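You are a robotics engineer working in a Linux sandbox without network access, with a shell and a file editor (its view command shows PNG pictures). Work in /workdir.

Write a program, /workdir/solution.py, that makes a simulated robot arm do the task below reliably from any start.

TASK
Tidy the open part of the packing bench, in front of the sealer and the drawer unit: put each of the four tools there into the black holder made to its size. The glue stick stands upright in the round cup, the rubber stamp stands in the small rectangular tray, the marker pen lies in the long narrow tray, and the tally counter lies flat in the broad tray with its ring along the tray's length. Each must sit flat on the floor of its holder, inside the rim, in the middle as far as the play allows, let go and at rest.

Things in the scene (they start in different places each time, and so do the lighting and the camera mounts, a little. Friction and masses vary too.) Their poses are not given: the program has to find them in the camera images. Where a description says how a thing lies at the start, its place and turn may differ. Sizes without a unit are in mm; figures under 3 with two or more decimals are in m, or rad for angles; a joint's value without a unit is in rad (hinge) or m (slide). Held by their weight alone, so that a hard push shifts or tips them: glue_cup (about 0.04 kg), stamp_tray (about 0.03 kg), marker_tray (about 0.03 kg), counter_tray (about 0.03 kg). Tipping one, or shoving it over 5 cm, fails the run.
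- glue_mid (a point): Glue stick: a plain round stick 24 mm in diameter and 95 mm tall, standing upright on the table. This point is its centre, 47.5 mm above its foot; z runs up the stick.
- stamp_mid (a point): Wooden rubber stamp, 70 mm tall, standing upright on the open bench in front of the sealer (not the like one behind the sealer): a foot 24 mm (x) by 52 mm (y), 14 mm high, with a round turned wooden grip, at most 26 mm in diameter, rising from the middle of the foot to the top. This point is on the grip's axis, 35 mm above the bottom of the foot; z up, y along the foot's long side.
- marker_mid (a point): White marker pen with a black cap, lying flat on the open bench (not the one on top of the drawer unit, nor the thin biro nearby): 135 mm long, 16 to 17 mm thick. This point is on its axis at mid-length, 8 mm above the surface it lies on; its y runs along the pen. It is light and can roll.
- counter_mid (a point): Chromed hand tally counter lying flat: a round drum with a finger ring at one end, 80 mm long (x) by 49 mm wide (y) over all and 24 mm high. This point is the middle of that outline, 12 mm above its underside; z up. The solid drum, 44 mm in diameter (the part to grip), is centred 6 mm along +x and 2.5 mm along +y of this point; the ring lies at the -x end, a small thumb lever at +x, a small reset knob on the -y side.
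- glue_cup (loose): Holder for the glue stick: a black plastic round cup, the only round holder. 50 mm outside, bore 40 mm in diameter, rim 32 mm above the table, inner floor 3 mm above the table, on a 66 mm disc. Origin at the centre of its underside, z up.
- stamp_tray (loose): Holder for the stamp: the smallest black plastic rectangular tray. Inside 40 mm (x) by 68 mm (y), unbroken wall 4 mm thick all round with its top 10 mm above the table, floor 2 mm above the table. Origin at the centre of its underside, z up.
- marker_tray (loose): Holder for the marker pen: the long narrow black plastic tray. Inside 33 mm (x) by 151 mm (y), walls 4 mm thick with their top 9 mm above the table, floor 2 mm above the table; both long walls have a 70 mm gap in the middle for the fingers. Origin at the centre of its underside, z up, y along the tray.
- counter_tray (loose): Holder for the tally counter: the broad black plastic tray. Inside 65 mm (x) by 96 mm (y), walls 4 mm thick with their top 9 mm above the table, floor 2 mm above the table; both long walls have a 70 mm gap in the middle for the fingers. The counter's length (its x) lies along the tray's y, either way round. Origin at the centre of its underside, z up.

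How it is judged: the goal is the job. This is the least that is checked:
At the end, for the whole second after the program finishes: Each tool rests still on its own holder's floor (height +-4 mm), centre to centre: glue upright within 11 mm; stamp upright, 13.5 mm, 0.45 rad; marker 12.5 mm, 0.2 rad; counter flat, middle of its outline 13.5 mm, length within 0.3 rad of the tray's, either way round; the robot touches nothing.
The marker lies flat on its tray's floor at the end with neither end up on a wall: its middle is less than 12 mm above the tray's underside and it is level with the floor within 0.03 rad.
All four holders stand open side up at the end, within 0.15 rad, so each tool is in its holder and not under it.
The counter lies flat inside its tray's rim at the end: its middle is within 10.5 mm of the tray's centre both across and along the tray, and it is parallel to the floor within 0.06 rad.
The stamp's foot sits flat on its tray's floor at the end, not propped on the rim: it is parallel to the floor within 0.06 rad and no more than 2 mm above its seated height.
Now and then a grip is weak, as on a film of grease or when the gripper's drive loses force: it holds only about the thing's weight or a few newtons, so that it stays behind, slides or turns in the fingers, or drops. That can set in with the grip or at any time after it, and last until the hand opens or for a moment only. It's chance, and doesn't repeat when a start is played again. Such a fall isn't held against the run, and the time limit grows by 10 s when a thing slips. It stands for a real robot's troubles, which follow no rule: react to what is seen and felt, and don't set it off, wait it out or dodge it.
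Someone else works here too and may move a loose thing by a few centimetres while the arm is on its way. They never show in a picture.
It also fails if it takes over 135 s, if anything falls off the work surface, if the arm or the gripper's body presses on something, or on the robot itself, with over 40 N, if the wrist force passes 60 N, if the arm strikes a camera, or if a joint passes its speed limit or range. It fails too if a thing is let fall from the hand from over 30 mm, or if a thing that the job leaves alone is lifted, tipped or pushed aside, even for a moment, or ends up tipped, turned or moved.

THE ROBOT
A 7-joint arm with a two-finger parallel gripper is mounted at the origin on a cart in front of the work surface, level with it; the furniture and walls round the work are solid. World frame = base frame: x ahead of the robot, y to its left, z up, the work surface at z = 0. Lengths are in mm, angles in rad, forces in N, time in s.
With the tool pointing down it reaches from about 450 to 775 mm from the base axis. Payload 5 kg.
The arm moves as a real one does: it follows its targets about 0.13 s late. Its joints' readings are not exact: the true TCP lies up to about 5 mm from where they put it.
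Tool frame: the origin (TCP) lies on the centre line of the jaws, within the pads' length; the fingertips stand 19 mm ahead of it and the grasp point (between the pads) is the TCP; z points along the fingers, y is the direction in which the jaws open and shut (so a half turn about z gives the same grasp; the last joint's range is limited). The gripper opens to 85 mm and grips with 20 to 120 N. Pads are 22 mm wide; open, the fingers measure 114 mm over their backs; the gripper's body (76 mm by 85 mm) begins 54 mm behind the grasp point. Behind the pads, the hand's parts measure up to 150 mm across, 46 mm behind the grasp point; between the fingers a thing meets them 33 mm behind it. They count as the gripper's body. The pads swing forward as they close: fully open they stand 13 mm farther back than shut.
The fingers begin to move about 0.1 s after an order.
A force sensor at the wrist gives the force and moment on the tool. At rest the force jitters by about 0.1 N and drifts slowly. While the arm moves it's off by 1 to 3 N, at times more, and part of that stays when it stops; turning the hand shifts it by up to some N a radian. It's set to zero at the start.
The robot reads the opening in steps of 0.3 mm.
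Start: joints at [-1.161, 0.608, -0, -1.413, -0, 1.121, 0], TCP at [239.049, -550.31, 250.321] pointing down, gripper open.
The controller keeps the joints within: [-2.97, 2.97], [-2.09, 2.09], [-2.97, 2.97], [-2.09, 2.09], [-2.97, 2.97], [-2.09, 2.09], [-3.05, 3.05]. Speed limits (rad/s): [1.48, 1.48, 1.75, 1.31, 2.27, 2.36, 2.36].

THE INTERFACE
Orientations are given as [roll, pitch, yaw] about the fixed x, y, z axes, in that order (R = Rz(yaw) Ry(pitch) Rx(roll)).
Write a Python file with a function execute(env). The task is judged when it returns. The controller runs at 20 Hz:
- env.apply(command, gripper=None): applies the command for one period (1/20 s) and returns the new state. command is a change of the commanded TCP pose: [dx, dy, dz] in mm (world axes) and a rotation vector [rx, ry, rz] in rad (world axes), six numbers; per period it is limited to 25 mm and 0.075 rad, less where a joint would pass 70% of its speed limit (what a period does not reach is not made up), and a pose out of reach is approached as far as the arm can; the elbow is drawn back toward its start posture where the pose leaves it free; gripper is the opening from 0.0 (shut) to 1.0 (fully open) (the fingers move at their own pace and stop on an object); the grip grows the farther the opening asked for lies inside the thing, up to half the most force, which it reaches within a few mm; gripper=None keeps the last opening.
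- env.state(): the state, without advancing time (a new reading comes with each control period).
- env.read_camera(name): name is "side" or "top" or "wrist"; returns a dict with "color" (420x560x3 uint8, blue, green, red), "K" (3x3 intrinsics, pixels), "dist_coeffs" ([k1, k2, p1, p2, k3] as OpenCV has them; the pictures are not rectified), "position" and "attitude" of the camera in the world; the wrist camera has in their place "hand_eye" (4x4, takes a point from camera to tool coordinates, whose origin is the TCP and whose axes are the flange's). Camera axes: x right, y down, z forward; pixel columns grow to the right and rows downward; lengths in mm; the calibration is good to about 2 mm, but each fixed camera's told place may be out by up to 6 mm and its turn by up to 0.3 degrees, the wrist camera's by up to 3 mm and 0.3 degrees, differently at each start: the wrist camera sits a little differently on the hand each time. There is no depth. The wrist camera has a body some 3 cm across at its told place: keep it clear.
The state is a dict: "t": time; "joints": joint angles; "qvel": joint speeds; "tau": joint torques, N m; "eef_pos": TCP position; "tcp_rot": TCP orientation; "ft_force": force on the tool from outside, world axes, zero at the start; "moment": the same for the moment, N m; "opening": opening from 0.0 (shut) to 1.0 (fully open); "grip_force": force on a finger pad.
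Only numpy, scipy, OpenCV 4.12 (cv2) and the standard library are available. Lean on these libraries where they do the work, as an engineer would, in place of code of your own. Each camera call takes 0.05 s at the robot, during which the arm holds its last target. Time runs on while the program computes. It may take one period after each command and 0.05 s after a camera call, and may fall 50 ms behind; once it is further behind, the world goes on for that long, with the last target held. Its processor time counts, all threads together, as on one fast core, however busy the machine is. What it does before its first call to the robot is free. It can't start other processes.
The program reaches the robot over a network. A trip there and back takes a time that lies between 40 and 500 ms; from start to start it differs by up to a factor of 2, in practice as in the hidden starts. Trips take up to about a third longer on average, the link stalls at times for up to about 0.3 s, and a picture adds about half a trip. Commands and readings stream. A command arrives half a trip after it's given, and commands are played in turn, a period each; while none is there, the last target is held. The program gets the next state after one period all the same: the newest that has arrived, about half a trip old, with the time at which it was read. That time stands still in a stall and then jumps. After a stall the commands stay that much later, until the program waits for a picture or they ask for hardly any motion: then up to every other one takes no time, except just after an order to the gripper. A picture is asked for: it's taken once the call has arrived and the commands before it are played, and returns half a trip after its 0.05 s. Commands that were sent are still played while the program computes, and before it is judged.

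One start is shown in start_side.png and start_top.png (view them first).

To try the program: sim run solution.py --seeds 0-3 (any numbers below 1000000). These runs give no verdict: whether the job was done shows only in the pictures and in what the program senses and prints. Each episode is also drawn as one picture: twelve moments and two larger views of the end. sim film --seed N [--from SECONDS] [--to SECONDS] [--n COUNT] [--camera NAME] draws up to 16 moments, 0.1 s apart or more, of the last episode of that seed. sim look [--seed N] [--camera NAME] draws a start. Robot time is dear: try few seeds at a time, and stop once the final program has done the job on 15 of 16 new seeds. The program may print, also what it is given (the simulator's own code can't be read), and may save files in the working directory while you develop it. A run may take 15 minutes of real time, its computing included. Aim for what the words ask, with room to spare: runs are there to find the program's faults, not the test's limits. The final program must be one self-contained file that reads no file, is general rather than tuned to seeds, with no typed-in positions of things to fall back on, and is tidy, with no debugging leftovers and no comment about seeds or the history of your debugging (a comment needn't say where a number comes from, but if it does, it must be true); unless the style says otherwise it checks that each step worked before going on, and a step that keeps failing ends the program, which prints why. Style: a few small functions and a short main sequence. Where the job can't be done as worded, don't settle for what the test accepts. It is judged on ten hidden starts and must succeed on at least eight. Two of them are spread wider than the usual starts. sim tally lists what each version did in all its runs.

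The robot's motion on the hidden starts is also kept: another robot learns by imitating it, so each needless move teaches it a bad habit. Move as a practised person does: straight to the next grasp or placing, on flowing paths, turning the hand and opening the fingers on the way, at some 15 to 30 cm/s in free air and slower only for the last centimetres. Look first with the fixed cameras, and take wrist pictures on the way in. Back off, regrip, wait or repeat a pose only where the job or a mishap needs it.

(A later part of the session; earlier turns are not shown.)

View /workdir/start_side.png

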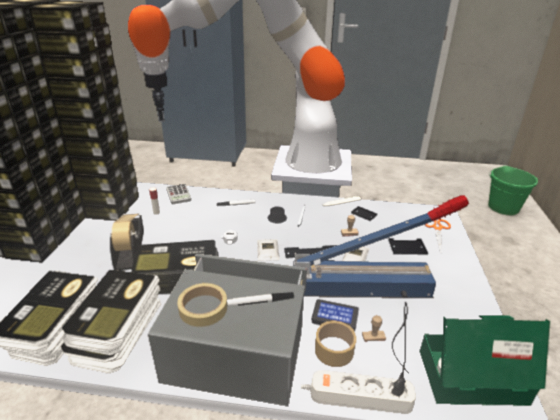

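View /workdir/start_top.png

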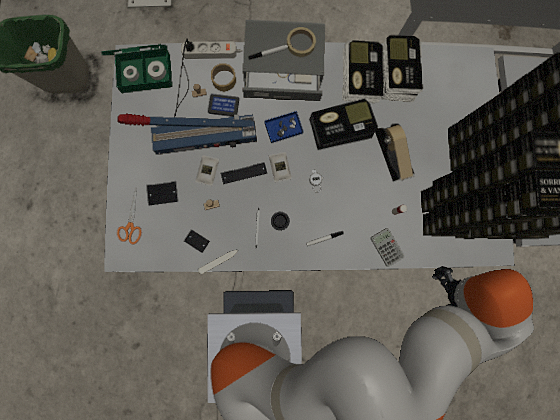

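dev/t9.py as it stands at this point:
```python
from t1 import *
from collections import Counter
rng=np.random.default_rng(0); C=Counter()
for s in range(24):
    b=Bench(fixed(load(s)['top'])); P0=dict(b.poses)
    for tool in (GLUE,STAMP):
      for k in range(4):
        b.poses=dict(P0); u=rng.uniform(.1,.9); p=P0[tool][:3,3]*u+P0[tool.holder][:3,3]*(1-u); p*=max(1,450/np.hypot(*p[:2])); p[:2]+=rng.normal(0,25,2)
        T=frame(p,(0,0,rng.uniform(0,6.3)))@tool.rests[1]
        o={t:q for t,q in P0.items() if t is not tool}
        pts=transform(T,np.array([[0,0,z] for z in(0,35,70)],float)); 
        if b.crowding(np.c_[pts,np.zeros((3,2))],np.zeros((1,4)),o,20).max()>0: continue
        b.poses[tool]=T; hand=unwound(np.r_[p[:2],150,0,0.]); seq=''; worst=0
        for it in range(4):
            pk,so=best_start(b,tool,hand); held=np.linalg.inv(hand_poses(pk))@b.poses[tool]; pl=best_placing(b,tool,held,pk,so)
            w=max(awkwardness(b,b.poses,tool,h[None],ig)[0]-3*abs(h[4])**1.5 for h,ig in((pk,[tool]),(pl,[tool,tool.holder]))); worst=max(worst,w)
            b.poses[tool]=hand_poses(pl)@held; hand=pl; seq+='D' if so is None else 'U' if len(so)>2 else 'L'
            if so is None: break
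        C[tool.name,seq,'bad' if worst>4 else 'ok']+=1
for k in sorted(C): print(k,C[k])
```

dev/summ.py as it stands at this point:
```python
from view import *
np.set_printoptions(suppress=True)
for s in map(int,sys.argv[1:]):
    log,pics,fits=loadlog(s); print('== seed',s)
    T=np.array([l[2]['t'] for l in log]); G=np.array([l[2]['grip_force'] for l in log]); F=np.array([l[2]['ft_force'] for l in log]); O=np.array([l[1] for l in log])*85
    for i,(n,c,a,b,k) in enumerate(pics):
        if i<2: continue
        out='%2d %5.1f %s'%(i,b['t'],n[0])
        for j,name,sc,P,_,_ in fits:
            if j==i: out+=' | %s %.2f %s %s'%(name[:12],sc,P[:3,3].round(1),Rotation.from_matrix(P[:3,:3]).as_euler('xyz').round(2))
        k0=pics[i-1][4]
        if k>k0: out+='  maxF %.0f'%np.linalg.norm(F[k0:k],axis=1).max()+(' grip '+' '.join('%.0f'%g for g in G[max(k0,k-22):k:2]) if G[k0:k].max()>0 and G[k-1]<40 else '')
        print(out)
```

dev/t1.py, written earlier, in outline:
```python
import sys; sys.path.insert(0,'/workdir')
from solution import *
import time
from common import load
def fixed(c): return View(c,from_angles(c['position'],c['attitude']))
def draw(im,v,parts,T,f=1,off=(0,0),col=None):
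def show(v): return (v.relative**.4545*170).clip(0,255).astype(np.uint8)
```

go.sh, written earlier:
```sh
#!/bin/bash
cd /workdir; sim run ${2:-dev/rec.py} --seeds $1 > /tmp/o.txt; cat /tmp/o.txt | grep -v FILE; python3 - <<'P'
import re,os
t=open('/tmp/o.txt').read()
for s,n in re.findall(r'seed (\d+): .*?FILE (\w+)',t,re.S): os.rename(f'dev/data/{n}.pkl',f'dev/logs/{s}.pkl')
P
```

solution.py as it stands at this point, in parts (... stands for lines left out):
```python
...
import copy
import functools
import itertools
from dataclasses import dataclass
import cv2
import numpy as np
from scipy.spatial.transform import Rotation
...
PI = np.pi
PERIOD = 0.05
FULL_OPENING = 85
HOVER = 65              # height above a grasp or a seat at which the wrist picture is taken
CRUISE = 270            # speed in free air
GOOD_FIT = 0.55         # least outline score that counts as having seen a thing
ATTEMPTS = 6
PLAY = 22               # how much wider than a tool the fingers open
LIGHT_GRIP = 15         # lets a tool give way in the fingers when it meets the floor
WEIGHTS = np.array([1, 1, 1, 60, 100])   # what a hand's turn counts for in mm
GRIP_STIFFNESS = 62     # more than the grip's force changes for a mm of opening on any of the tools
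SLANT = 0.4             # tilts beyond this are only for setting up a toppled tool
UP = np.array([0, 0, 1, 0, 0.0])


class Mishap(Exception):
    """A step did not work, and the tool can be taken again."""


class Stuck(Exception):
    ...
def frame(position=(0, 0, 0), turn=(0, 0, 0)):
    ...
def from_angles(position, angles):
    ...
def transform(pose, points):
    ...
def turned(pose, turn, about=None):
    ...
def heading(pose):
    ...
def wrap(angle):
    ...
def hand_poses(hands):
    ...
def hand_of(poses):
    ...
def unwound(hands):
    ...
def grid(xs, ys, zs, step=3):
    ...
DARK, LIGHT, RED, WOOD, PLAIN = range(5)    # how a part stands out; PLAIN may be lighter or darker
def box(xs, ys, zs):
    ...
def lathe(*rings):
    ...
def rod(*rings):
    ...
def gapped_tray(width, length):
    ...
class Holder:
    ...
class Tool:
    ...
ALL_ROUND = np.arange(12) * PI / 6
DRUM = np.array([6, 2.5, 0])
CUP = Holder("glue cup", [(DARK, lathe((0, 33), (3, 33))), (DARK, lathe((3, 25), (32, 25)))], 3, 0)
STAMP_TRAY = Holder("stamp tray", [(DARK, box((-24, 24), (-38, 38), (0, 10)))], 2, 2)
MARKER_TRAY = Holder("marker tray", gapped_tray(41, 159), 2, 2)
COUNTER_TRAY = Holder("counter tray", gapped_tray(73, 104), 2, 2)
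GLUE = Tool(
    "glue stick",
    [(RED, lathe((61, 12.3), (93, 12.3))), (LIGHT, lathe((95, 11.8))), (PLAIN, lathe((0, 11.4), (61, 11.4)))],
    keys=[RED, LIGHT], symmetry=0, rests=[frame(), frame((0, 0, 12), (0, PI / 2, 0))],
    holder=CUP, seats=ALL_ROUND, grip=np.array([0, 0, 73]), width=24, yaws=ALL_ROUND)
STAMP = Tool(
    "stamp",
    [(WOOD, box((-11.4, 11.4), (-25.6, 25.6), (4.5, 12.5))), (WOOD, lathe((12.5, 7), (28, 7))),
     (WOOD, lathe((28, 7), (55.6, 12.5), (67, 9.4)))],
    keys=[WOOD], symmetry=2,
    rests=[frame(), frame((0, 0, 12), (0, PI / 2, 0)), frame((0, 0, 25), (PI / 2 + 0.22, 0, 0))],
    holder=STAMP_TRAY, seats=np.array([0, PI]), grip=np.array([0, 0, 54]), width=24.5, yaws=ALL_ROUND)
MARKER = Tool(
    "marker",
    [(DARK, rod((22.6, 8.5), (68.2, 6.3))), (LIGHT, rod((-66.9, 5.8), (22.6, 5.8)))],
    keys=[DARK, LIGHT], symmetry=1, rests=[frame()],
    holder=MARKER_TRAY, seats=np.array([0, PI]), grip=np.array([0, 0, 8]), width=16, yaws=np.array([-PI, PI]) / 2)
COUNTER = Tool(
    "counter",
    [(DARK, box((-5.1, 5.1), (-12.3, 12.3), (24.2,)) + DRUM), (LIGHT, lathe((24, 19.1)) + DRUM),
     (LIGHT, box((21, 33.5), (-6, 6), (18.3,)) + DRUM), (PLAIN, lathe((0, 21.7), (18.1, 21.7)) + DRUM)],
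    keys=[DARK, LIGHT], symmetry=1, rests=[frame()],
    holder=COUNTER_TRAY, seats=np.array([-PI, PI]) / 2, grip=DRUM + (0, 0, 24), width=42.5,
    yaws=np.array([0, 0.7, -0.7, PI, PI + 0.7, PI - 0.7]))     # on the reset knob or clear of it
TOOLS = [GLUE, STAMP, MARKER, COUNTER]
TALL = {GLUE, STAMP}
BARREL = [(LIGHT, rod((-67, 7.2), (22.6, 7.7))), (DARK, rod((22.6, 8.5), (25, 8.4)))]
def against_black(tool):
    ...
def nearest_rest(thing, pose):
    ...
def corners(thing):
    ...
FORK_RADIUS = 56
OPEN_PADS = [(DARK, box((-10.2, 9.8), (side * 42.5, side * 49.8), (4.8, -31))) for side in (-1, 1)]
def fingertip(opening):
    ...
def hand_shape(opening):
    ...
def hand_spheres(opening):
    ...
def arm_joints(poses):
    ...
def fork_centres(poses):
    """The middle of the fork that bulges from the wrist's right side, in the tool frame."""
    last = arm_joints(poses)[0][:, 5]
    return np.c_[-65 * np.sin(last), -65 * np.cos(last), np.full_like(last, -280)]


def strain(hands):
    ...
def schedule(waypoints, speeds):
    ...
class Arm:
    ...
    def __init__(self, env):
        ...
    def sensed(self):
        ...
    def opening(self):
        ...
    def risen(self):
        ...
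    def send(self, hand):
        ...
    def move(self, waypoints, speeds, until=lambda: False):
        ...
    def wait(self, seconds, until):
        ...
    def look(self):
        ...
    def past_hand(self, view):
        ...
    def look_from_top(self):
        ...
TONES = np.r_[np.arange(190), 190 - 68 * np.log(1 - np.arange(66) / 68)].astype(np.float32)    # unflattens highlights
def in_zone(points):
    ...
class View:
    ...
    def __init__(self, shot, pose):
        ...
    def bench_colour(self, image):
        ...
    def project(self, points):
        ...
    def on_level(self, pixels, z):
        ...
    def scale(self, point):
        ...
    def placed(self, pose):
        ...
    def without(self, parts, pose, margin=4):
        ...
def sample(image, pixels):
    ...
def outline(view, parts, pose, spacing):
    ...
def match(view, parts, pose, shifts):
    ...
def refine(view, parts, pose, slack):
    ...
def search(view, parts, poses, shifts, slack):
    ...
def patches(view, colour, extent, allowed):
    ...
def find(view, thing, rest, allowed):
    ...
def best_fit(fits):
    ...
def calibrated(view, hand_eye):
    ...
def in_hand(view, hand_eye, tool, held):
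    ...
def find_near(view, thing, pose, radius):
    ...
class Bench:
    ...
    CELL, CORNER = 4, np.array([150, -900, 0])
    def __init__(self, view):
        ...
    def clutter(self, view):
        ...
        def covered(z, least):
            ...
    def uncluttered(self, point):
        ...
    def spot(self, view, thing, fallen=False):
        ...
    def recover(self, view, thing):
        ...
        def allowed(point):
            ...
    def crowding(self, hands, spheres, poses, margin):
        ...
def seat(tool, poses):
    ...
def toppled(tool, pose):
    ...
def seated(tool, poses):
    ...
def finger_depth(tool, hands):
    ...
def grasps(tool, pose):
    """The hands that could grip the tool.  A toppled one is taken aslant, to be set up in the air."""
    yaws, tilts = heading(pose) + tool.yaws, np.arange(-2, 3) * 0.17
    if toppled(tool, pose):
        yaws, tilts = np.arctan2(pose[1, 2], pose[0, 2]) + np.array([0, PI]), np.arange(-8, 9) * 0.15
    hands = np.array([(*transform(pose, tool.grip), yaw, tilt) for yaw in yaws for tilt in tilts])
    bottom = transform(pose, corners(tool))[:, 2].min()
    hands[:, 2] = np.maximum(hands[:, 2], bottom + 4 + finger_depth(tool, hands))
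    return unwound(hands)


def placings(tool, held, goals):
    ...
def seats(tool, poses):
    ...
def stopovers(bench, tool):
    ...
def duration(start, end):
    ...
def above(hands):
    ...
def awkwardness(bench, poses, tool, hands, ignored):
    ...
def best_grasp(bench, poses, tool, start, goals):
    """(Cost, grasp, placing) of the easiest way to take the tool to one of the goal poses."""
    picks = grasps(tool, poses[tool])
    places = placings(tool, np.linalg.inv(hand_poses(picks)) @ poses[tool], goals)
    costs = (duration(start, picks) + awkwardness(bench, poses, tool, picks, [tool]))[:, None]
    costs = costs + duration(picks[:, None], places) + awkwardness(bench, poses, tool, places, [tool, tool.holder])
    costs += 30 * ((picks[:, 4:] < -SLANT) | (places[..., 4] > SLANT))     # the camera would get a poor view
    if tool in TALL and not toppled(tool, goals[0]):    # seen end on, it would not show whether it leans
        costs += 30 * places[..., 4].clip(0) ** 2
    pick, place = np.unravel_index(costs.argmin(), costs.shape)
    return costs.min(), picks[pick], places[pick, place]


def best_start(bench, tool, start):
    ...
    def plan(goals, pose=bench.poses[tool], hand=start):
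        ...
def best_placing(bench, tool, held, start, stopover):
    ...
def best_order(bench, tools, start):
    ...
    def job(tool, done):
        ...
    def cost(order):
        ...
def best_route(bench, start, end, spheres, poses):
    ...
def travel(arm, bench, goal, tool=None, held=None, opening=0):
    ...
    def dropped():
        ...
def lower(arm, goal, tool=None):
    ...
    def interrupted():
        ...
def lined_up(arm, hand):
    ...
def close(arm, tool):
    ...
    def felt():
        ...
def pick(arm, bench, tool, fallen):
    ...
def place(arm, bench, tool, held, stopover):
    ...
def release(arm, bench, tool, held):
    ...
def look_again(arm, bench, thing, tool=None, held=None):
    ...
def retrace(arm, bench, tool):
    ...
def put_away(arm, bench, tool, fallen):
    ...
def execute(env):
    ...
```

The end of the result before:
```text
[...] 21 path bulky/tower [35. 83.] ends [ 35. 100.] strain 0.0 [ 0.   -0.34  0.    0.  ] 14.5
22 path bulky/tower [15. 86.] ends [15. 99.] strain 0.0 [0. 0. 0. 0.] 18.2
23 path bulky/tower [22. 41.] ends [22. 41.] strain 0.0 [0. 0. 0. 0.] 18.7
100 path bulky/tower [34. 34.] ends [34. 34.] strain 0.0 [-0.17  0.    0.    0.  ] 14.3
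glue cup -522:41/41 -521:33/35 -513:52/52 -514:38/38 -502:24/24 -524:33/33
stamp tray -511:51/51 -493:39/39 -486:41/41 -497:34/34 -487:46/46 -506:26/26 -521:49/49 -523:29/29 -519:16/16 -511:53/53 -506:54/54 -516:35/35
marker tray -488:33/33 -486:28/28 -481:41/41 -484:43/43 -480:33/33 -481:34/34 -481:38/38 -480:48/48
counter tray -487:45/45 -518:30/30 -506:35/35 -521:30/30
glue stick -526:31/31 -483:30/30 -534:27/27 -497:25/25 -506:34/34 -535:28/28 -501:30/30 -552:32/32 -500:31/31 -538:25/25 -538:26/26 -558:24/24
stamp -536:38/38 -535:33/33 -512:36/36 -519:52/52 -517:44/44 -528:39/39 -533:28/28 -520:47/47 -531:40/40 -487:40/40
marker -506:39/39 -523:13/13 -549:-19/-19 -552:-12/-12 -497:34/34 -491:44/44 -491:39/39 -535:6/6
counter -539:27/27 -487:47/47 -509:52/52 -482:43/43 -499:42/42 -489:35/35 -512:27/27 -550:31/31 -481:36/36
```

```bash
cd /workdir && sed -i 's/np.c_\[-65 \* np.sin(last), -65 \* np.cos(last),/np.c_[65 * np.sin(last), 65 * np.cos(last),/' solution.py && cd dev && python3 t19.py
```

```text
[ 330.72 -610.57  433.32] [ 330.72 -610.57  433.32]
0 path bulky/tower [45. 48.] ends [45. 48.] strain 0.0 [0. 0. 0. 0.] 16.5
1 path bulky/tower [38. 46.] ends [38. 46.] strain 0.0 [ 0.   -0.17  0.    0.  ] 17.8
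2 path bulky/tower [17. 40.] ends [ 17. 159.] strain 0.0 [ 0.    0.   -0.17  0.  ] 18.8
3 path bulky/tower [55. 74.] ends [55. 99.] strain 0.0 [0. 0. 0. 0.] 17.2
4 path bulky/tower [26. 86.] ends [ 26. 150.] strain 0.1 [0. 0. 0. 0.] 16.6
5 path bulky/tower [15. 53.] ends [16. 85.] strain 0.0 [0.   0.17 0.   0.  ] 19.2
6 path bulky/tower [33. 75.] ends [33. 93.] strain 0.0 [0. 0. 0. 0.] 16.7
7 path bulky/tower [24. 70.] ends [ 24. 133.] strain 0.0 [0. 0. 0. 0.] 15.8
8 path bulky/tower [25. 85.] ends [25. 90.] strain 0.1 [-0.17  0.    0.    0.  ] 17.2
9 path bulky/tower [17. 75.] ends [ 19. 128.] strain 0.0 [ 0.   -0.17  0.    0.  ] 16.5
10 path bulky/tower [31. 55.] ends [ 31. 159.] strain 0.0 [0. 0. 0. 0.] 18.0
11 path bulky/tower [27. 35.] ends [27. 35.] strain 0.0 [0.   0.   0.17 0.  ] 18.0
12 path bulky/tower [18. 51.] ends [18. 78.] strain 0.0 [0. 0. 0. 0.] 16.1
13 path bulky/tower [26. 26.] ends [26. 26.] strain 0.0 [0.17 0.   0.   0.  ] 16.6
14 path bulky/tower [22. 39.] ends [21. 40.] strain 0.0 [-0.34 -0.17  0.    0.  ] 18.6
15 path bulky/tower [15. 78.] ends [ 15. 137.] strain 0.0 [0. 0. 0. 0.] 15.5
16 path bulky/tower [18. 61.] ends [ 18. 138.] strain 0.0 [0. 0. 0. 0.] 17.0
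17 path bulky/tower [29. 40.] ends [29. 40.] strain 0.4 [0.17 0.   0.   0.  ] 16.0
18 path bulky/tower [86. 92.] ends [ 86. 192.] strain 0.0 [ 0.   -0.17  0.    0.  ] 17.1
19 path bulky/tower [41. 40.] ends [40. 40.] strain 0.1 [ 0.    0.   -0.34  0.  ] 17.8
20 path bulky/tower [16. 19.] ends [16. 19.] strain 0.0 [0.17 0.17 0.   0.  ] 15.7
21 path bulky/tower [35. 74.] ends [35. 76.] strain 0.0 [ 0.   -0.34  0.    0.  ] 14.5
22 path bulky/tower [15. 82.] ends [15. 82.] strain 0.0 [0. 0. 0. 0.] 18.2
23 path bulky/tower [22. 35.] ends [22. 35.] strain 0.0 [0.17 0.   0.   0.  ] 19.0
100 path bulky/tower [30. 30.] ends [30. 30.] strain 0.0 [-0.34  0.    0.    0.  ] 13.9
glue cup -522:42/46 -521:40/42 -513:52/64 -514:46/46 -502:35/35 -524:42/42
stamp tray -511:37/37 -493:45/45 -486:54/54 -497:39/39 -487:57/57 -506:32/32 -521:55/55 -523:35/35 -519:24/24 -511:59/65 -506:32/32 -516:28/28
marker tray -488:44/42 -486:50/50 -481:41/41 -484:41/40 -480:48/47 -481:54/54 -481:51/50 -480:48/48
counter tray -487:50/50 -518:28/28 -506:40/40 -521:31/31
glue stick -526:40/40 -483:41/45 -534:34/34 -497:34/34 -506:40/40 -535:33/33 -501:31/31 -552:32/32 -500:33/33 -538:30/30 -538:34/34 -558:24/24
stamp -536:38/38 -535:27/27 -512:42/42 -519:57/57 -517:51/51 -528:31/31 -533:35/35 -520:31/31 -531:43/43 -487:33/33
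marker -506:44/44 -523:-6/-6 -549:-19/-19 -552:-12/-12 -497:18/18 -491:44/44 -491:39/39 -535:-7/-7
counter -539:27/27 -487:45/45 -509:41/41 -482:40/55 -499:42/42 -489:27/27 -512:34/34 -550:7/7 -481:41/42
```

```bash
cd /workdir && python3 - <<'P'
s=open('solution.py').read()
def rep(a,b):
    global s
    assert s.count(a)==1,a; s=s.replace(a,b)
rep("np.arange(-2, 3) * 0.17","np.arange(-3, 4) * 0.17")
rep('''    costs += 30 * ((picks[:, 4:] < -SLANT) | (places[..., 4] > SLANT))     # the camera would get a poor view
''','''    poor_view = (picks[:, 4:] < -SLANT) | (places[..., 4] > SLANT)
    costs += poor_view * (30 if toppled(tool, poses[tool]) else 3)
''')
rep('''SLANT = 0.4             # tilts beyond this are only for setting up a toppled tool
''','''SLANT = 0.4             # tilts beyond this are for setting up a toppled tool, or a last resort
''')
open('solution.py','w').write(s)
P
cd dev; python3 t19.py | tail -15; python3 t9.py; cat rec.py > tilt.py; cat >> tilt.py <<'P'

grasps0=S.grasps
def hook(r):
    """Development only: allow one tilt per tool."""
    want=eval(open('/workdir/dev/tilts.txt').read())
    def grasps(tool,pose):
        g=grasps0(tool,pose)
        return g if S.toppled(tool,pose) else g[abs(g[:,4]-want[tool.name])<.01]
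    S.grasps=grasps
P
echo "{'marker':-.51,'counter':.34,'glue stick':-.34,'stamp':.34}" > tilts.txt; cd ..; dev/go.sh 18 dev/tilt.py; cd dev; python3 summ.py 18 | cut -c1-250
```

```text
18 path bulky/tower [86. 92.] ends [ 86. 192.] strain 0.0 [ 0.   -0.17  0.    0.  ] 17.1
19 path bulky/tower [41. 40.] ends [40. 40.] strain 0.1 [ 0.    0.   -0.34  0.  ] 17.8
20 path bulky/tower [16. 19.] ends [16. 19.] strain 0.0 [0.17 0.17 0.   0.  ] 15.7
21 path bulky/tower [35. 74.] ends [35. 76.] strain 0.0 [ 0.   -0.34  0.    0.  ] 14.5
22 path bulky/tower [15. 82.] ends [15. 82.] strain 0.0 [0. 0. 0. 0.] 18.2
23 path bulky/tower [22. 35.] ends [22. 35.] strain 0.0 [0.17 0.   0.   0.  ] 19.0
100 path bulky/tower [30. 30.] ends [30. 30.] strain 0.0 [-0.34  0.    0.    0.  ] 13.9
glue cup -522:42/46 -521:40/42 -513:52/64 -514:46/46 -502:35/35 -524:42/42
stamp tray -511:37/37 -493:45/45 -486:54/54 -497:39/39 -487:57/57 -506:32/32 -521:55/55 -523:35/35 -519:24/24 -511:59/65 -506:32/32 -516:28/28
marker tray -488:44/42 -486:50/50 -481:41/41 -484:41/40 -480:48/47 -481:54/54 -481:51/50 -480:48/48
counter tray -487:50/50 -518:28/28 -506:40/40 -521:31/31
glue stick -526:40/40 -483:41/45 -534:34/34 -497:34/34 -506:40/40 -535:33/33 -501:31/31 -552:32/32 -500:33/33 -538:30/30 -538:34/34 -558:24/24
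stamp -536:38/38 -535:27/27 -512:42/42 -519:57/57 -517:51/51 -528:31/31 -533:35/35 -520:31/31 -531:43/43 -487:33/33
marker -506:44/44 -523:-5/-5 -549:-19/-19 -552:-12/-12 -497:18/18 -491:44/44 -491:39/39 -535:4/4
counter -539:27/27 -487:45/45 -509:41/41 -482:40/55 -499:42/42 -489:27/27 -512:34/34 -550:7/7 -481:41/42
('glue stick', 'D', 'bad') 1
('glue stick', 'D', 'ok') 12
('glue stick', 'LD', 'bad') 4
('glue stick', 'LD', 'ok') 17
('stamp', 'D', 'ok') 13
('stamp', 'LD', 'bad') 3
('stamp', 'LD', 'ok') 17
('stamp', 'LUD', 'ok') 4
('stamp', 'UD', 'ok') 7
seed 18: ran (37.62 s, 1.77 s of it while the program computed)
  peaks (forces smoothed over 0.04 s; joint_speed as a share of its limit): {'wrist_N': 6.07, 'joint_speed': 0.7}; upsets: ['glue was moved 35 mm at 7.6 s']
  printed:
seed 18 drawn, picture: /workdir/pics/film_59_18.png
1 run
== seed 18
 2   3.5 w | stamp 0.99 [ 393.1 -308.8    1.9] [ 0.   -0.    1.79]  maxF 3
 3   7.9 w | stamp 0.66 [-17.9   0.   50.9] [2.97 0.29 2.56] | stamp 0.72 [-17.6   0.   52. ] [2.98 0.27 2.56] | stamp tray 0.90 [434.9 161.9   2. ] [0.   0.   2.47]  maxF 3
 4   9.7 w | stamp 0.99 [434.5 161.4   5.6] [ 0.01 -0.    2.45]  maxF 2 grip 37 36 25 24 23 22 21 17 16 15 0
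 5  11.6 w | glue stick 0.92 [529.3 334.3   1.7] [ 0.   -0.    0.04]  maxF 2
 6  12.5 w | glue stick 0.91 [529.5 333.8   1.6] [ 0.   -0.    0.05]  maxF 2
 7  17.4 w | glue stick 0.89 [24.4 -0.  68.8] [ 2.84  0.17 -1.07] | glue stick 0.94 [22.1 -0.  70.9] [ 2.85  0.16 -1.06] | glue cup 0.98 [ 347.8 -248.3    1.1] [ 0.    0.   -0.01]  maxF 4
 8  19.0 w | glue stick 0.77 [ 348.4 -249.4    5.5] [ 0.   -0.   -0.05]  maxF 1 grip 21 18 16 13 11 11 11 11 11 11 0
 9  21.8 w | counter 0.86 [452.3 -95.2   1. ] [0.   0.   0.83]  maxF 3
10  25.2 w | counter 0.94 [-2.4 -2.5 25.1] [3.14 0.34 3.13] | counter 0.97 [-9.4 -2.5 29.8] [3.14 0.5  3.14] | counter tray 0.92 [594.2  24.1   1.5] [ 0.    0.   -2.81]  maxF 7
11  26.7 w | counter 0.92 [593.5  24.1   5. ] [ 0.   -0.    1.89]  maxF 2 grip 50 36 34 23 21 19 18 14 13 12 0
12  28.7 w | marker 1.00 [ 522.3 -154.3    1.3] [-0.  -0.   3.1]  maxF 3
13  33.9 w | barrel 0.60 [11.8  0.  22.8] [-2.63  0.    1.57] | marker tray 0.97 [344.  392.9   1.4] [-0.   -0.   -3.06]  maxF 3
14  35.5 w | barrel 0.76 [344.1 389.8   5.4] [-0.   -0.   -3.06]  maxF 1 grip 43 42 36 31 30 25 23 23 21 10 0
```

```bash
cd /workdir/dev; cat > t20.py <<'P'
from t1 import *
np.set_printoptions(suppress=True,precision=1,linewidth=220)
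Y={t.name:[] for t in ALL}; D={t.name:[] for t in ALL}
for s in [*range(24),100]:
    b=Bench(fixed(load(s)['top']))
    for t,P in b.poses.items():
        Y[t.name].append(wrap(2*heading(P))/2); pts=transform(P,corners(t)); D[t.name].append(sample(b.layers[1][0],(np.c_[pts[:,1]+900,pts[:,0]-150]/4)[None]).min())
for n in Y: print(n,np.sort(Y[n]),np.sort(D[n])[:3])
P
python3 t20.py; echo "{'marker':.34,'counter':-.34,'glue stick':.17,'stamp':-.34}" > tilts.txt; cd ..; dev/go.sh 3 dev/tilt.py; cd dev; python3 summ.py 3 | cut -c1-250
```

```text
glue cup [-0.1 -0.  -0.  -0.  -0.  -0.  -0.  -0.  -0.  -0.  -0.   0.   0.   0.   0.   0.   0.   0.   0.   0.   0.   0.   0.   0.   0. ] [33.5 38.1 40. ]
stamp tray [-0.7 -0.7 -0.7 -0.7 -0.7 -0.7 -0.7 -0.7 -0.6 -0.5 -0.4 -0.4 -0.4 -0.2 -0.2 -0.2  0.   0.1  0.3  0.4  0.4  0.5  0.6  0.7  0.7] [19.  21.2 31.4]
marker tray [-0.5 -0.5 -0.5 -0.4 -0.4 -0.4 -0.4 -0.4 -0.3 -0.3 -0.2 -0.2 -0.1 -0.1  0.   0.1  0.1  0.2  0.2  0.3  0.3  0.4  0.4  0.4  0.5] [42.9 56.9 64.1]
counter tray [-0.6 -0.6 -0.5 -0.5 -0.4 -0.3 -0.3 -0.3 -0.3 -0.2 -0.1 -0.   0.   0.   0.1  0.1  0.1  0.2  0.3  0.3  0.4  0.4  0.5  0.5  0.7] [28.6 41.  41.2]
glue stick [-0.1 -0.  -0.  -0.  -0.  -0.  -0.  -0.  -0.  -0.  -0.  -0.  -0.   0.   0.   0.   0.   0.   0.   0.   0.   0.   0.   0.   0.1] [48.9 76.7 77.9]
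stamp [-1.5 -1.5 -1.3 -1.3 -1.2 -1.2 -1.1 -0.9 -0.8 -0.7 -0.6 -0.6 -0.5 -0.5 -0.1 -0.1 -0.   0.   0.1  0.1  0.2  0.4  0.7  1.2  1.4] [38.8 60.9 66.3]
marker [-0.6 -0.4 -0.3 -0.2 -0.2 -0.2 -0.   0.   0.   0.1  0.1  0.1  0.1  0.2  0.2  0.2  0.2  0.2  0.3  0.3  0.4  0.5  0.5  0.6  0.6] [44.5 50.1 60.5]
counter [-1.3 -1.3 -1.2 -1.1 -1.1 -1.1 -0.9 -0.8 -0.8 -0.6 -0.5 -0.5 -0.4 -0.2 -0.2  0.4  0.4  0.7  0.8  0.8  0.9  0.9  1.   1.   1.3] [35.4 43.3 48.1]
seed 3: ran (36.34 s, 1.16 s of it while the program computed)
  peaks (forces smoothed over 0.04 s; joint_speed as a share of its limit): {'wrist_N': 5.71, 'joint_speed': 0.56}; upsets: ['glue was moved 25 mm at 2.0 s']
  printed:
seed 3 drawn, picture: /workdir/pics/film_60_3.png
1 run
== seed 3
 2   2.9 w | counter 0.92 [ 495.2 -398.7    1.7] [-0.    0.   -0.99]  maxF 3
 3   8.3 w | counter 0.88 [ 2.2 -2.  25.2] [-2.92  0.26  0.74] | counter 0.86 [ 2.6 -2.  24.2] [-2.92  0.26  0.76] | counter tray 0.98 [367.9 315.4   1.5] [-0.    0.   -3.11]  maxF 4
 4   9.9 w | counter 0.91 [369. 313.   5.] [-0.   -0.   -1.48]  maxF 2 grip 38 37 30 24 22 21 19 17 16 4 0
 5  12.4 w | marker 1.00 [616.1  42.9   1.2] [ 0.   -0.   -2.88]  maxF 3
 6  16.1 w | barrel 0.53 [-8.8  0.  24.4] [ 2.8  -0.    1.57] | marker tray 0.87 [435.2 167.1   1.9] [-0.   -0.    2.79]  maxF 4
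 7  17.7 w | barrel 0.80 [435.4 166.8   5.4] [0.   0.   2.79]  maxF 2 grip 45 41 37 30 29 25 23 20 19 18 0
 8  19.6 w | stamp 0.97 [524.  292.9   1.4] [-0.   -0.    2.52]  maxF 2
 9  24.5 w | stamp 0.86 [16.6 -0.  54. ] [-2.84 -0.17  2.06] | stamp 0.84 [16.6 -0.  54. ] [-2.83 -0.18  2.06] | stamp tray 0.97 [ 356.4 -290.7    1.3] [ 0.    0.   -3.01]  maxF 4
10  26.1 w | stamp 0.87 [ 357.6 -293.5    4.8] [-0.    0.   -3.01]  maxF 2 grip 35 35 32 24 23 22 21 18 16 15 0
11  28.2 w | glue stick 0.83 [ 417.4 -150.9    1.3] [ 0.   -0.    0.07]  maxF 2
12  29.2 w | glue stick 0.81 [ 416.9 -150.8    1.2] [ 0.   -0.    0.06]  maxF 2
13  32.7 w | glue stick 0.73 [-11.9  -0.   71.9] [-2.99  0.09 -2.08] | glue stick 0.74 [-13.   -0.   72.3] [-2.99  0.09 -2.08] | glue cup 0.95 [ 603.5 -336.9    1.6] [ 0.    0.   -0.05]  maxF 9
14  34.2 w | glue stick 0.70 [ 603.2 -336.8    5.6] [-0.   -0.   -0.03]  maxF 2 grip 26 19 16 14 12 10 10 10 10 10 0
```

```bash
cd /workdir && awk 'length>120{print FNR": "length}' solution.py; sim run solution.py --seeds 100
```

```text
seed 100: ran (32.29 s, 0.82 s of it while the program computed)
  peaks (forces smoothed over 0.04 s; joint_speed as a share of its limit): {'wrist_N': 7.94, 'joint_speed': 0.55}
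seed 100 drawn, picture: /workdir/pics/film_61_100.png
1 run
```

```bash
cd /workdir && sed -n '1,35p;194,250p;326,348p;522,548p;626,660p;722,790p;862,940p' solution.py; python3 - <<'P'
import ast,re
s=open('/workdir/solution.py').read()
names=[n.name for n in ast.walk(ast.parse(s)) if isinstance(n,(ast.FunctionDef,ast.ClassDef))]+re.findall(r'^([A-Z_]+) =',s,flags=re.M)
print([n for n in names if len(re.findall(r'\b'+n+r'\b',s))<2])
P
```

```text
"""Put the four tools on the packing bench into their holders.

The top camera finds the tools, the holders and the clutter.  The wrist camera refines each pose on
the way in, by fitting the thing's outline to the picture.  Units are mm, rad, N and s.  A thing's
pose is a 4x4 matrix with its origin on the underside.  A hand is a pose of the gripper, written as
(x, y, z, yaw, tilt about the jaw axis).
"""
import copy
import functools
import itertools
from dataclasses import dataclass

import cv2
import numpy as np
from scipy.spatial.transform import Rotation

cv2.setNumThreads(1)

PI = np.pi
PERIOD = 0.05
FULL_OPENING = 85
HOVER = 65              # height above a grasp or a seat at which the wrist picture is taken
CRUISE = 270            # speed in free air
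GOOD_FIT = 0.55         # least outline score that counts as having seen a thing
ATTEMPTS = 6
PLAY = 22               # how much wider than a tool the fingers open
LIGHT_GRIP = 15         # lets a tool give way in the fingers when it meets the floor
WEIGHTS = np.array([1, 1, 1, 60, 100])   # what a hand's turn counts for in mm
GRIP_STIFFNESS = 62     # more than the grip's force changes for a mm of opening on any of the tools
SLANT = 0.4             # tilts beyond this are for setting up a toppled tool, or a last resort
UP = np.array([0, 0, 1, 0, 0.0])


class Mishap(Exception):
    """A step did not work, and the tool can be taken again."""

# ------------------------------------------------------------------ the hand and the arm

FORK_RADIUS = 56
OPEN_PADS = [(DARK, box((-10.2, 9.8), (side * 42.5, side * 49.8), (4.8, -31))) for side in (-1, 1)]


def fingertip(opening):
    """How far the fingertips stand ahead of the TCP."""
    return 20 - 13 * (opening / FULL_OPENING) ** 2.6


def hand_shape(opening):
    """Convex parts that cover the hand as the wrist camera sees it."""
    half, tip = opening / 2, fingertip(opening)
    parts = [box((-20, 12), (-45, 45), (-57, -60))]
    for side in (-1, 1):
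        parts += [box((-11, 10), (half, half + 8), (tip - 3, tip - 38)) * (1, side, 1),
                  box((-8, 7), (half + 8, half + 14), (tip - 10, tip - 38)) * (1, side, 1),
                  np.r_[box((-18, 18), (half + 3, half + 28), (tip - 42,)),
                        box((-18, 18), (half / 2 + 2, 75), (-60,))] * (1, side, 1)]
    return [(DARK, points) for points in parts]


def hand_spheres(opening):
    """Spheres (x, y, z, radius) that cover the fingers, the body, the camera and the wrist."""
    half, tip = opening / 2, fingertip(opening)
    finger = [(-4, half + 5, tip - 7, 7), (4, half + 5, tip - 7, 7), (0, half + 7, tip - 22, 11),
              (0, half + 14, tip - 47, 17), (0, half / 4 + 45, -60, 19)]
    body = [(0, 0, -75, 40), (0, 0, -115, 45), (74, 12, -123, 24), (0, 0, -190, 58), (0, 0, -280, 75)]
    return np.r_[finger, np.multiply(finger, (1, -1, 1, 1)), body]


def arm_joints(poses):
    """Joints 1, 2, 4, 5, 6 and 7 with the elbow up, and the wrist's distance from the shoulder."""
    poses = poses.reshape(-1, 4, 4)
    x, y, z = (poses[:, :3, 3] - 280 * poses[:, :3, 2] - (0, 0, 360)).T
    span = np.sqrt(x * x + y * y + z * z)
    bend = np.arccos(np.clip((span ** 2 - 420 ** 2 - 400 ** 2) / (2 * 420 * 400), -1, 1))
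    base = np.arctan2(y, x)
    shoulder = np.arctan2(np.hypot(x, y), z) - np.arctan2(400 * np.sin(bend), 420 + 400 * np.cos(bend))
    forearm = Rotation.from_euler("ZY", np.c_[base, shoulder + bend]).as_matrix()
    w = forearm.transpose(0, 2, 1) @ poses[:, :3, :3]
    wrist = np.arctan2(w[:, 1, 2], w[:, 0, 2]), np.arccos(w[:, 2, 2]), np.arctan2(-w[:, 2, 1], w[:, 2, 0])
    return np.stack([base, shoulder, -bend, *wrist], 1), span


def fork_centres(poses):
    """The middle of the fork that bulges from the wrist's right side, in the tool frame."""
    last = arm_joints(poses)[0][:, 5]
    return np.c_[65 * np.sin(last), 65 * np.cos(last), np.full_like(last, -280)]


def strain(hands):
    """A cost that rises steeply as the arm nears a joint's stop, full stretch or a straight wrist."""
    joints, span = arm_joints(hand_poses(hands))
    excess = [(430 - span) / 6, (span - 785) / 8, (abs(joints[:, 3]) - 2.4) / 0.15, (0.4 - joints[:, 4]) / 0.1,
        return View(shot, from_angles(shot["position"], shot["attitude"]))


# ------------------------------------------------------------------ vision

TONES = np.r_[np.arange(190), 190 - 68 * np.log(1 - np.arange(66) / 68)].astype(np.float32)    # unflattens highlights


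def in_zone(points):
    """Whether points lie in the open part of the bench, within the arm's reach."""
    x, y = points[..., 0], points[..., 1]
    return (x > 295) & (x < 745) & (y > -600) & (y < 500) & (np.hypot(x, y) < 800)


class View:
    """A rectified picture, in colours relative to the bare bench, with its camera's pose."""

    def __init__(self, shot, pose):
        self.pose, self.K = pose, np.array(shot["K"], float)
        image = cv2.undistort(cv2.LUT(shot["color"], TONES), self.K, np.array(shot["dist_coeffs"], float))
        linear = cv2.pow(image / self.bench_colour(image), 2.2)     # edges blur evenly only in linear light
        self.relative = cv2.GaussianBlur(linear, (3, 3), 0.6)
        blue, green, red = cv2.split(self.relative)
    """The wrist camera's place on the hand, corrected by where it sees the open pads."""
    links = [(DARK, box((-30, 20), (side * 51, side * 80), (0, -40))) for side in (-1, 1)]
    view = view.placed(hand_eye).without(links + hand_shape(FULL_OPENING)[3::3], frame(), 1)
    score, pads = search(view, OPEN_PADS, [frame()], grid((-3, 3), (-3, 3), (0, 0), 1.5), (2, 2, 2) + (1e-4,) * 3)
    return np.linalg.inv(pads) @ hand_eye if score > GOOD_FIT else hand_eye


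def in_hand(view, hand_eye, tool, held):
    """The tool's pose in the tool frame, in case it has slid or turned in the fingers."""
    view, parts = view.placed(hand_eye).without(hand_shape(0)[:1], frame()), against_black(tool)
    spin = 1e-3 if tool is MARKER else 0.05
    score, pose = search(view, parts, [held], grid((-3, 3), (0, 0), (0, 0)), (3, 0.02, 0.02, 1e-3, 1e-3, spin))
    if tool is not MARKER:      # seen along its length, its pitch does not show; the floor levels it
        poses = [turned(held, (0, pitch, 0), np.zeros(3)) for pitch in np.arange(-1.2, 1.21, 0.1) if score < 0.7]
        other_score, other = search(view, parts, poses or [pose], grid((-12, 12), (0, 0), (-3, 33)),
                                    (5, 0.02, 5, 1e-3, 0.2, 0.2))
        pivot = np.arccos(min(1, other[:3, 2] @ pose[:3, 2]))
        far = np.linalg.norm((other - pose)[:3, 3]) > 5 or pivot > 0.1
        if far and other_score > score + 0.08 * (pivot > 0.06):     # a false pivot can gain by hiding weak edges
            score, pose = other_score, other
        elif not far and (pose - other)[:3, 3] @ pose[:3, 2] > 1.5:
            pose[:3, 3] = other[:3, 3]      # a little sunk; if not, the tool is only let go a little high
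    return pose if score > 0.45 else held


def find_near(view, thing, pose, radius):
    """The best fit, as (score, pose), of a thing that may have been shifted and turned on the bench."""
        if score > GOOD_FIT:
            self.poses[thing] = frame(self.offset) @ pose
            self.unconfirmed.discard(thing)
        return score > GOOD_FIT

    def crowding(self, hands, spheres, poses, margin):
        """A cost for each hand that rises as the spheres come within the margin of anything."""
        tools, radii = hand_poses(hands).reshape(-1, 4, 4), np.r_[spheres[:, 3], FORK_RADIUS]
        centres = np.dstack([tools[:, :3, :3] @ spheres[:, :3].T, tools[:, :3, :3] @ fork_centres(tools)[..., None]])
        x, y, z = (centres + tools[:, :3, 3:]).transpose(1, 0, 2).astype(np.float32)
        origin = self.CORNER + self.offset
        cells = np.dstack([y - origin[1], x - origin[0]]) / self.CELL
        gaps = [np.hypot(sample(distance, np.clip(cells, 0, (373, 198))), np.maximum(z - height, 0))
                for distance, height in self.layers]
        gaps[2] -= 10       # the arm is stiff and the map is some mm out: keep well off what towers
        gaps.append(np.where(radii > 18, z, 1000))      # the bench itself, which only the fingers may near
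        for thing, pose in poses.items():
            level = frame(turn=(0, 0, np.arctan2(*pose[1::-1, np.argmin(abs(pose[2, :2]))])))
            points = transform(pose, corners(thing)) @ level[:3, :3]
            unsure = thing in TALL & self.unconfirmed and pose is self.poses[thing]
            doubt = np.array([25, 25, 0]) * unsure      # someone may have moved it, and it would topple
            low, high = (points.min(0) - doubt).tolist(), (points.max(0) + doubt).tolist()
            c, s = level[:2, 0].tolist()
            gaps.append(np.sqrt(sum(np.maximum(np.maximum(low[i] - value, value - high[i]), 0) ** 2
                                    for i, value in enumerate((c * x + s * y, c * y - s * x, z)))))
        gaps = (np.array(gaps) - radii).min(2)
        return 5 * (np.maximum(1 - gaps / margin, 0) ** 2).sum(0).reshape(hands.shape[:-1])


def seat(tool, poses):
    return poses[tool.holder] @ frame((0, 0, tool.holder.floor))


def toppled(tool, pose):
    return tool in TALL and pose[2, 2] < 0.98
    back = HOVER * np.tan(hands[..., 4:].clip(0, 1)) * (hands[..., 4:] > SLANT)
    return hands + HOVER * UP - back * (np.cos(hands[..., 3:4]) * np.eye(5)[0] + np.sin(hands[..., 3:4]) * np.eye(5)[1])


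def awkwardness(bench, poses, tool, hands, ignored):
    others = {thing: pose for thing, pose in poses.items() if thing not in ignored}
    return (bench.crowding(hands, hand_spheres(tool.width + PLAY), others, 20) + 3 * abs(hands[..., 4]) ** 1.5
            + np.maximum(strain(hands), strain(above(hands))))


def best_grasp(bench, poses, tool, start, goals):
    """(Cost, grasp, placing) of the easiest way to take the tool to one of the goal poses."""
    picks = grasps(tool, poses[tool])
    places = placings(tool, np.linalg.inv(hand_poses(picks)) @ poses[tool], goals)
    costs = (duration(start, picks) + awkwardness(bench, poses, tool, picks, [tool]))[:, None]
    costs = costs + duration(picks[:, None], places) + awkwardness(bench, poses, tool, places, [tool, tool.holder])
    poor_view = (picks[:, 4:] < -SLANT) | (places[..., 4] > SLANT)
    costs += poor_view * (30 if toppled(tool, poses[tool]) else 3)
    if tool in TALL and not toppled(tool, goals[0]):    # seen end on, it would not show whether it leans
        costs += 30 * places[..., 4].clip(0) ** 2
    pick, place = np.unravel_index(costs.argmin(), costs.shape)
    return costs.min(), picks[pick], places[pick, place]


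def best_start(bench, tool, start):
    """The grasp to make now, and the goal poses of a stopover if the tool cannot go straight to its holder."""
    def plan(goals, pose=bench.poses[tool], hand=start):
        return best_grasp(bench, bench.poses | {tool: pose}, tool, hand, goals)

    seated_poses = seats(tool, bench.poses)
    options = [(plan(seated_poses), 0, None)]
    if toppled(tool, bench.poses[tool]):
        standing, lying = stopovers(bench, tool)
        options.append((plan(standing), 3, standing))
        for goals in lying[:, None]:
            first = plan(goals)
            rest = min(plan(seated_poses, goals[0], first[2])[0], plan(standing, goals[0], first[2])[0] + 3)
            options.append((first, rest + 1, goals))
    (_, hand, _), _, stopover = min(options, key=lambda option: option[0][0] + option[1])
    return hand, stopover


def best_placing(bench, tool, held, start, stopover):
    hands = placings(tool, held[None], seats(tool, bench.poses) if stopover is None else stopover)[0]
    return hands[np.argmin(duration(start, hands) + awkwardness(bench, bench.poses, tool, hands, [tool, tool.holder]))]


def best_order(bench, tools, start):
    """The order with the least travel in which no tool is in the way of another."""
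    @functools.cache
    def job(tool, done):
        poses = bench.poses | {other: seat(other, bench.poses) for other in done}
        return best_grasp(bench, poses, tool, unwound(np.r_[poses[tool][:3, 3], start[3:]]), seats(tool, poses))

    def cost(order):
        total = 1.5 * (order[0] is MARKER and not bench.heights)    # its low grasp gains from a measured height
        hand = start
        for i, tool in enumerate(order):
            effort, pick, place = job(tool, frozenset(order[:i]) & TALL)
            total, hand = total + effort + np.linalg.norm((pick - hand)[:2]) / CRUISE, place
        return total

    return min(itertools.permutations(tools), key=cost)


def best_route(bench, start, end, spheres, poses):
    """Waypoints of the shortest arch from start to end that stays clear and within reach."""
    u = np.linspace(0, 1, 25)[:, None]
    line = start + (end - start) * (u * u * (3 - 2 * u) * 0.7 + 0.3 * u)
        raise Mishap(f"the {tool.name} does not keep still")
    if not lower(arm, hand):
        raise Mishap(f"the fingers met something on the way to the {tool.name}")
    close(arm, tool)
    return np.linalg.inv(arm.target) @ bench.poses[tool], stopover


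def place(arm, bench, tool, held, stopover):
    """Carry the tool to its holder or its stopover and set it down; return its last pose in the tool frame."""
    hand = best_placing(bench, tool, held, arm.hand, stopover)
    for _ in range(ATTEMPTS):
        travel(arm, bench, above(hand), tool, held)
        view = arm.look()
        held = in_hand(view, arm.hand_eye, tool, held)
        view = arm.past_hand(view).without(tool.parts, arm.target @ held, 6)
        if stopover is None and not bench.spot(view, tool.holder):
            look_again(arm, bench, tool.holder, tool, held)
        hand = best_placing(bench, tool, held, arm.hand, stopover)
        spare = 0.5 + 3 * abs(hand[4])      # a slanted hand knows the tool's height less well
        if lined_up(arm, hand) and lower(arm, hand + spare * UP, tool):
            return held
    raise Stuck(f"the {tool.name} cannot be set down")


def release(arm, bench, tool, held):
    """Let go, and see in a picture where the tool has come to rest."""
    arm.order = tool.width + PLAY
    if not arm.wait(1.2, lambda: arm.opening() > tool.width + 6):
        raise Stuck("the fingers do not open")
    view = arm.past_hand(arm.look())
    score, pose = search(view, against_black(tool), [arm.target @ held], grid((-9, 9), (-9, 9), (0, 0)),
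                         (5, 5, 0.1, 1e-3, 1e-3, 0.1))
    bench.poses[tool] = pose
    if score < 0.35:
        raise Mishap(f"the {tool.name} is not where it was let go")


def look_again(arm, bench, thing, tool=None, held=None):
    """Draw the arm out of the top camera's way and find a thing that the wrist camera has lost."""
    travel(arm, bench, arm.home, tool, held)
    if not bench.recover(arm.look_from_top(), thing):
        raise Stuck(f"the {thing.name} is nowhere to be seen")


def retrace(arm, bench, tool):
    """After a mishap, open the hand and find the tool, first from above where it was last felt."""
    spot, arm.order = np.r_[arm.state["eef_pos"][:2], arm.hand[2:]], tool.width + PLAY
    arm.wait(1.2, lambda: arm.opening() > tool.width + 6)
    spot[2] = max(spot[2], arm.clear_height, 135)
    travel(arm, bench, spot, opening=FULL_OPENING)
    if not bench.spot(arm.past_hand(arm.look()), tool, fallen=True):
        look_again(arm, bench, tool)


def put_away(arm, bench, tool, fallen):
    """Make one try at a tool; True if it is then seen seated in its holder."""
    try:
        held, stopover = pick(arm, bench, tool, fallen)
        release(arm, bench, tool, place(arm, bench, tool, held, stopover))
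    except Mishap as mishap:
        print(f"Mishap: {mishap}")
        retrace(arm, bench, tool)
    return seated(tool, bench.poses)


def execute(env):
    arm, tries = Arm(env), dict.fromkeys(TOOLS, 0)
    try:
        bench = Bench(arm.look_from_top())
        while tries:
            tool = best_order(bench, tries, arm.hand)[0]
            tries[tool] += 1
            if put_away(arm, bench, tool, fallen=tries[tool] > 1):
                del tries[tool]
            elif tries[tool] == ATTEMPTS:
                raise Stuck(f"the {tool.name} is not in the {tool.holder.name} after {ATTEMPTS} tries")
        arm.move([arm.risen()], 170)
    except Stuck as reason:
        print(f"Giving up: {reason}")
['execute']
```

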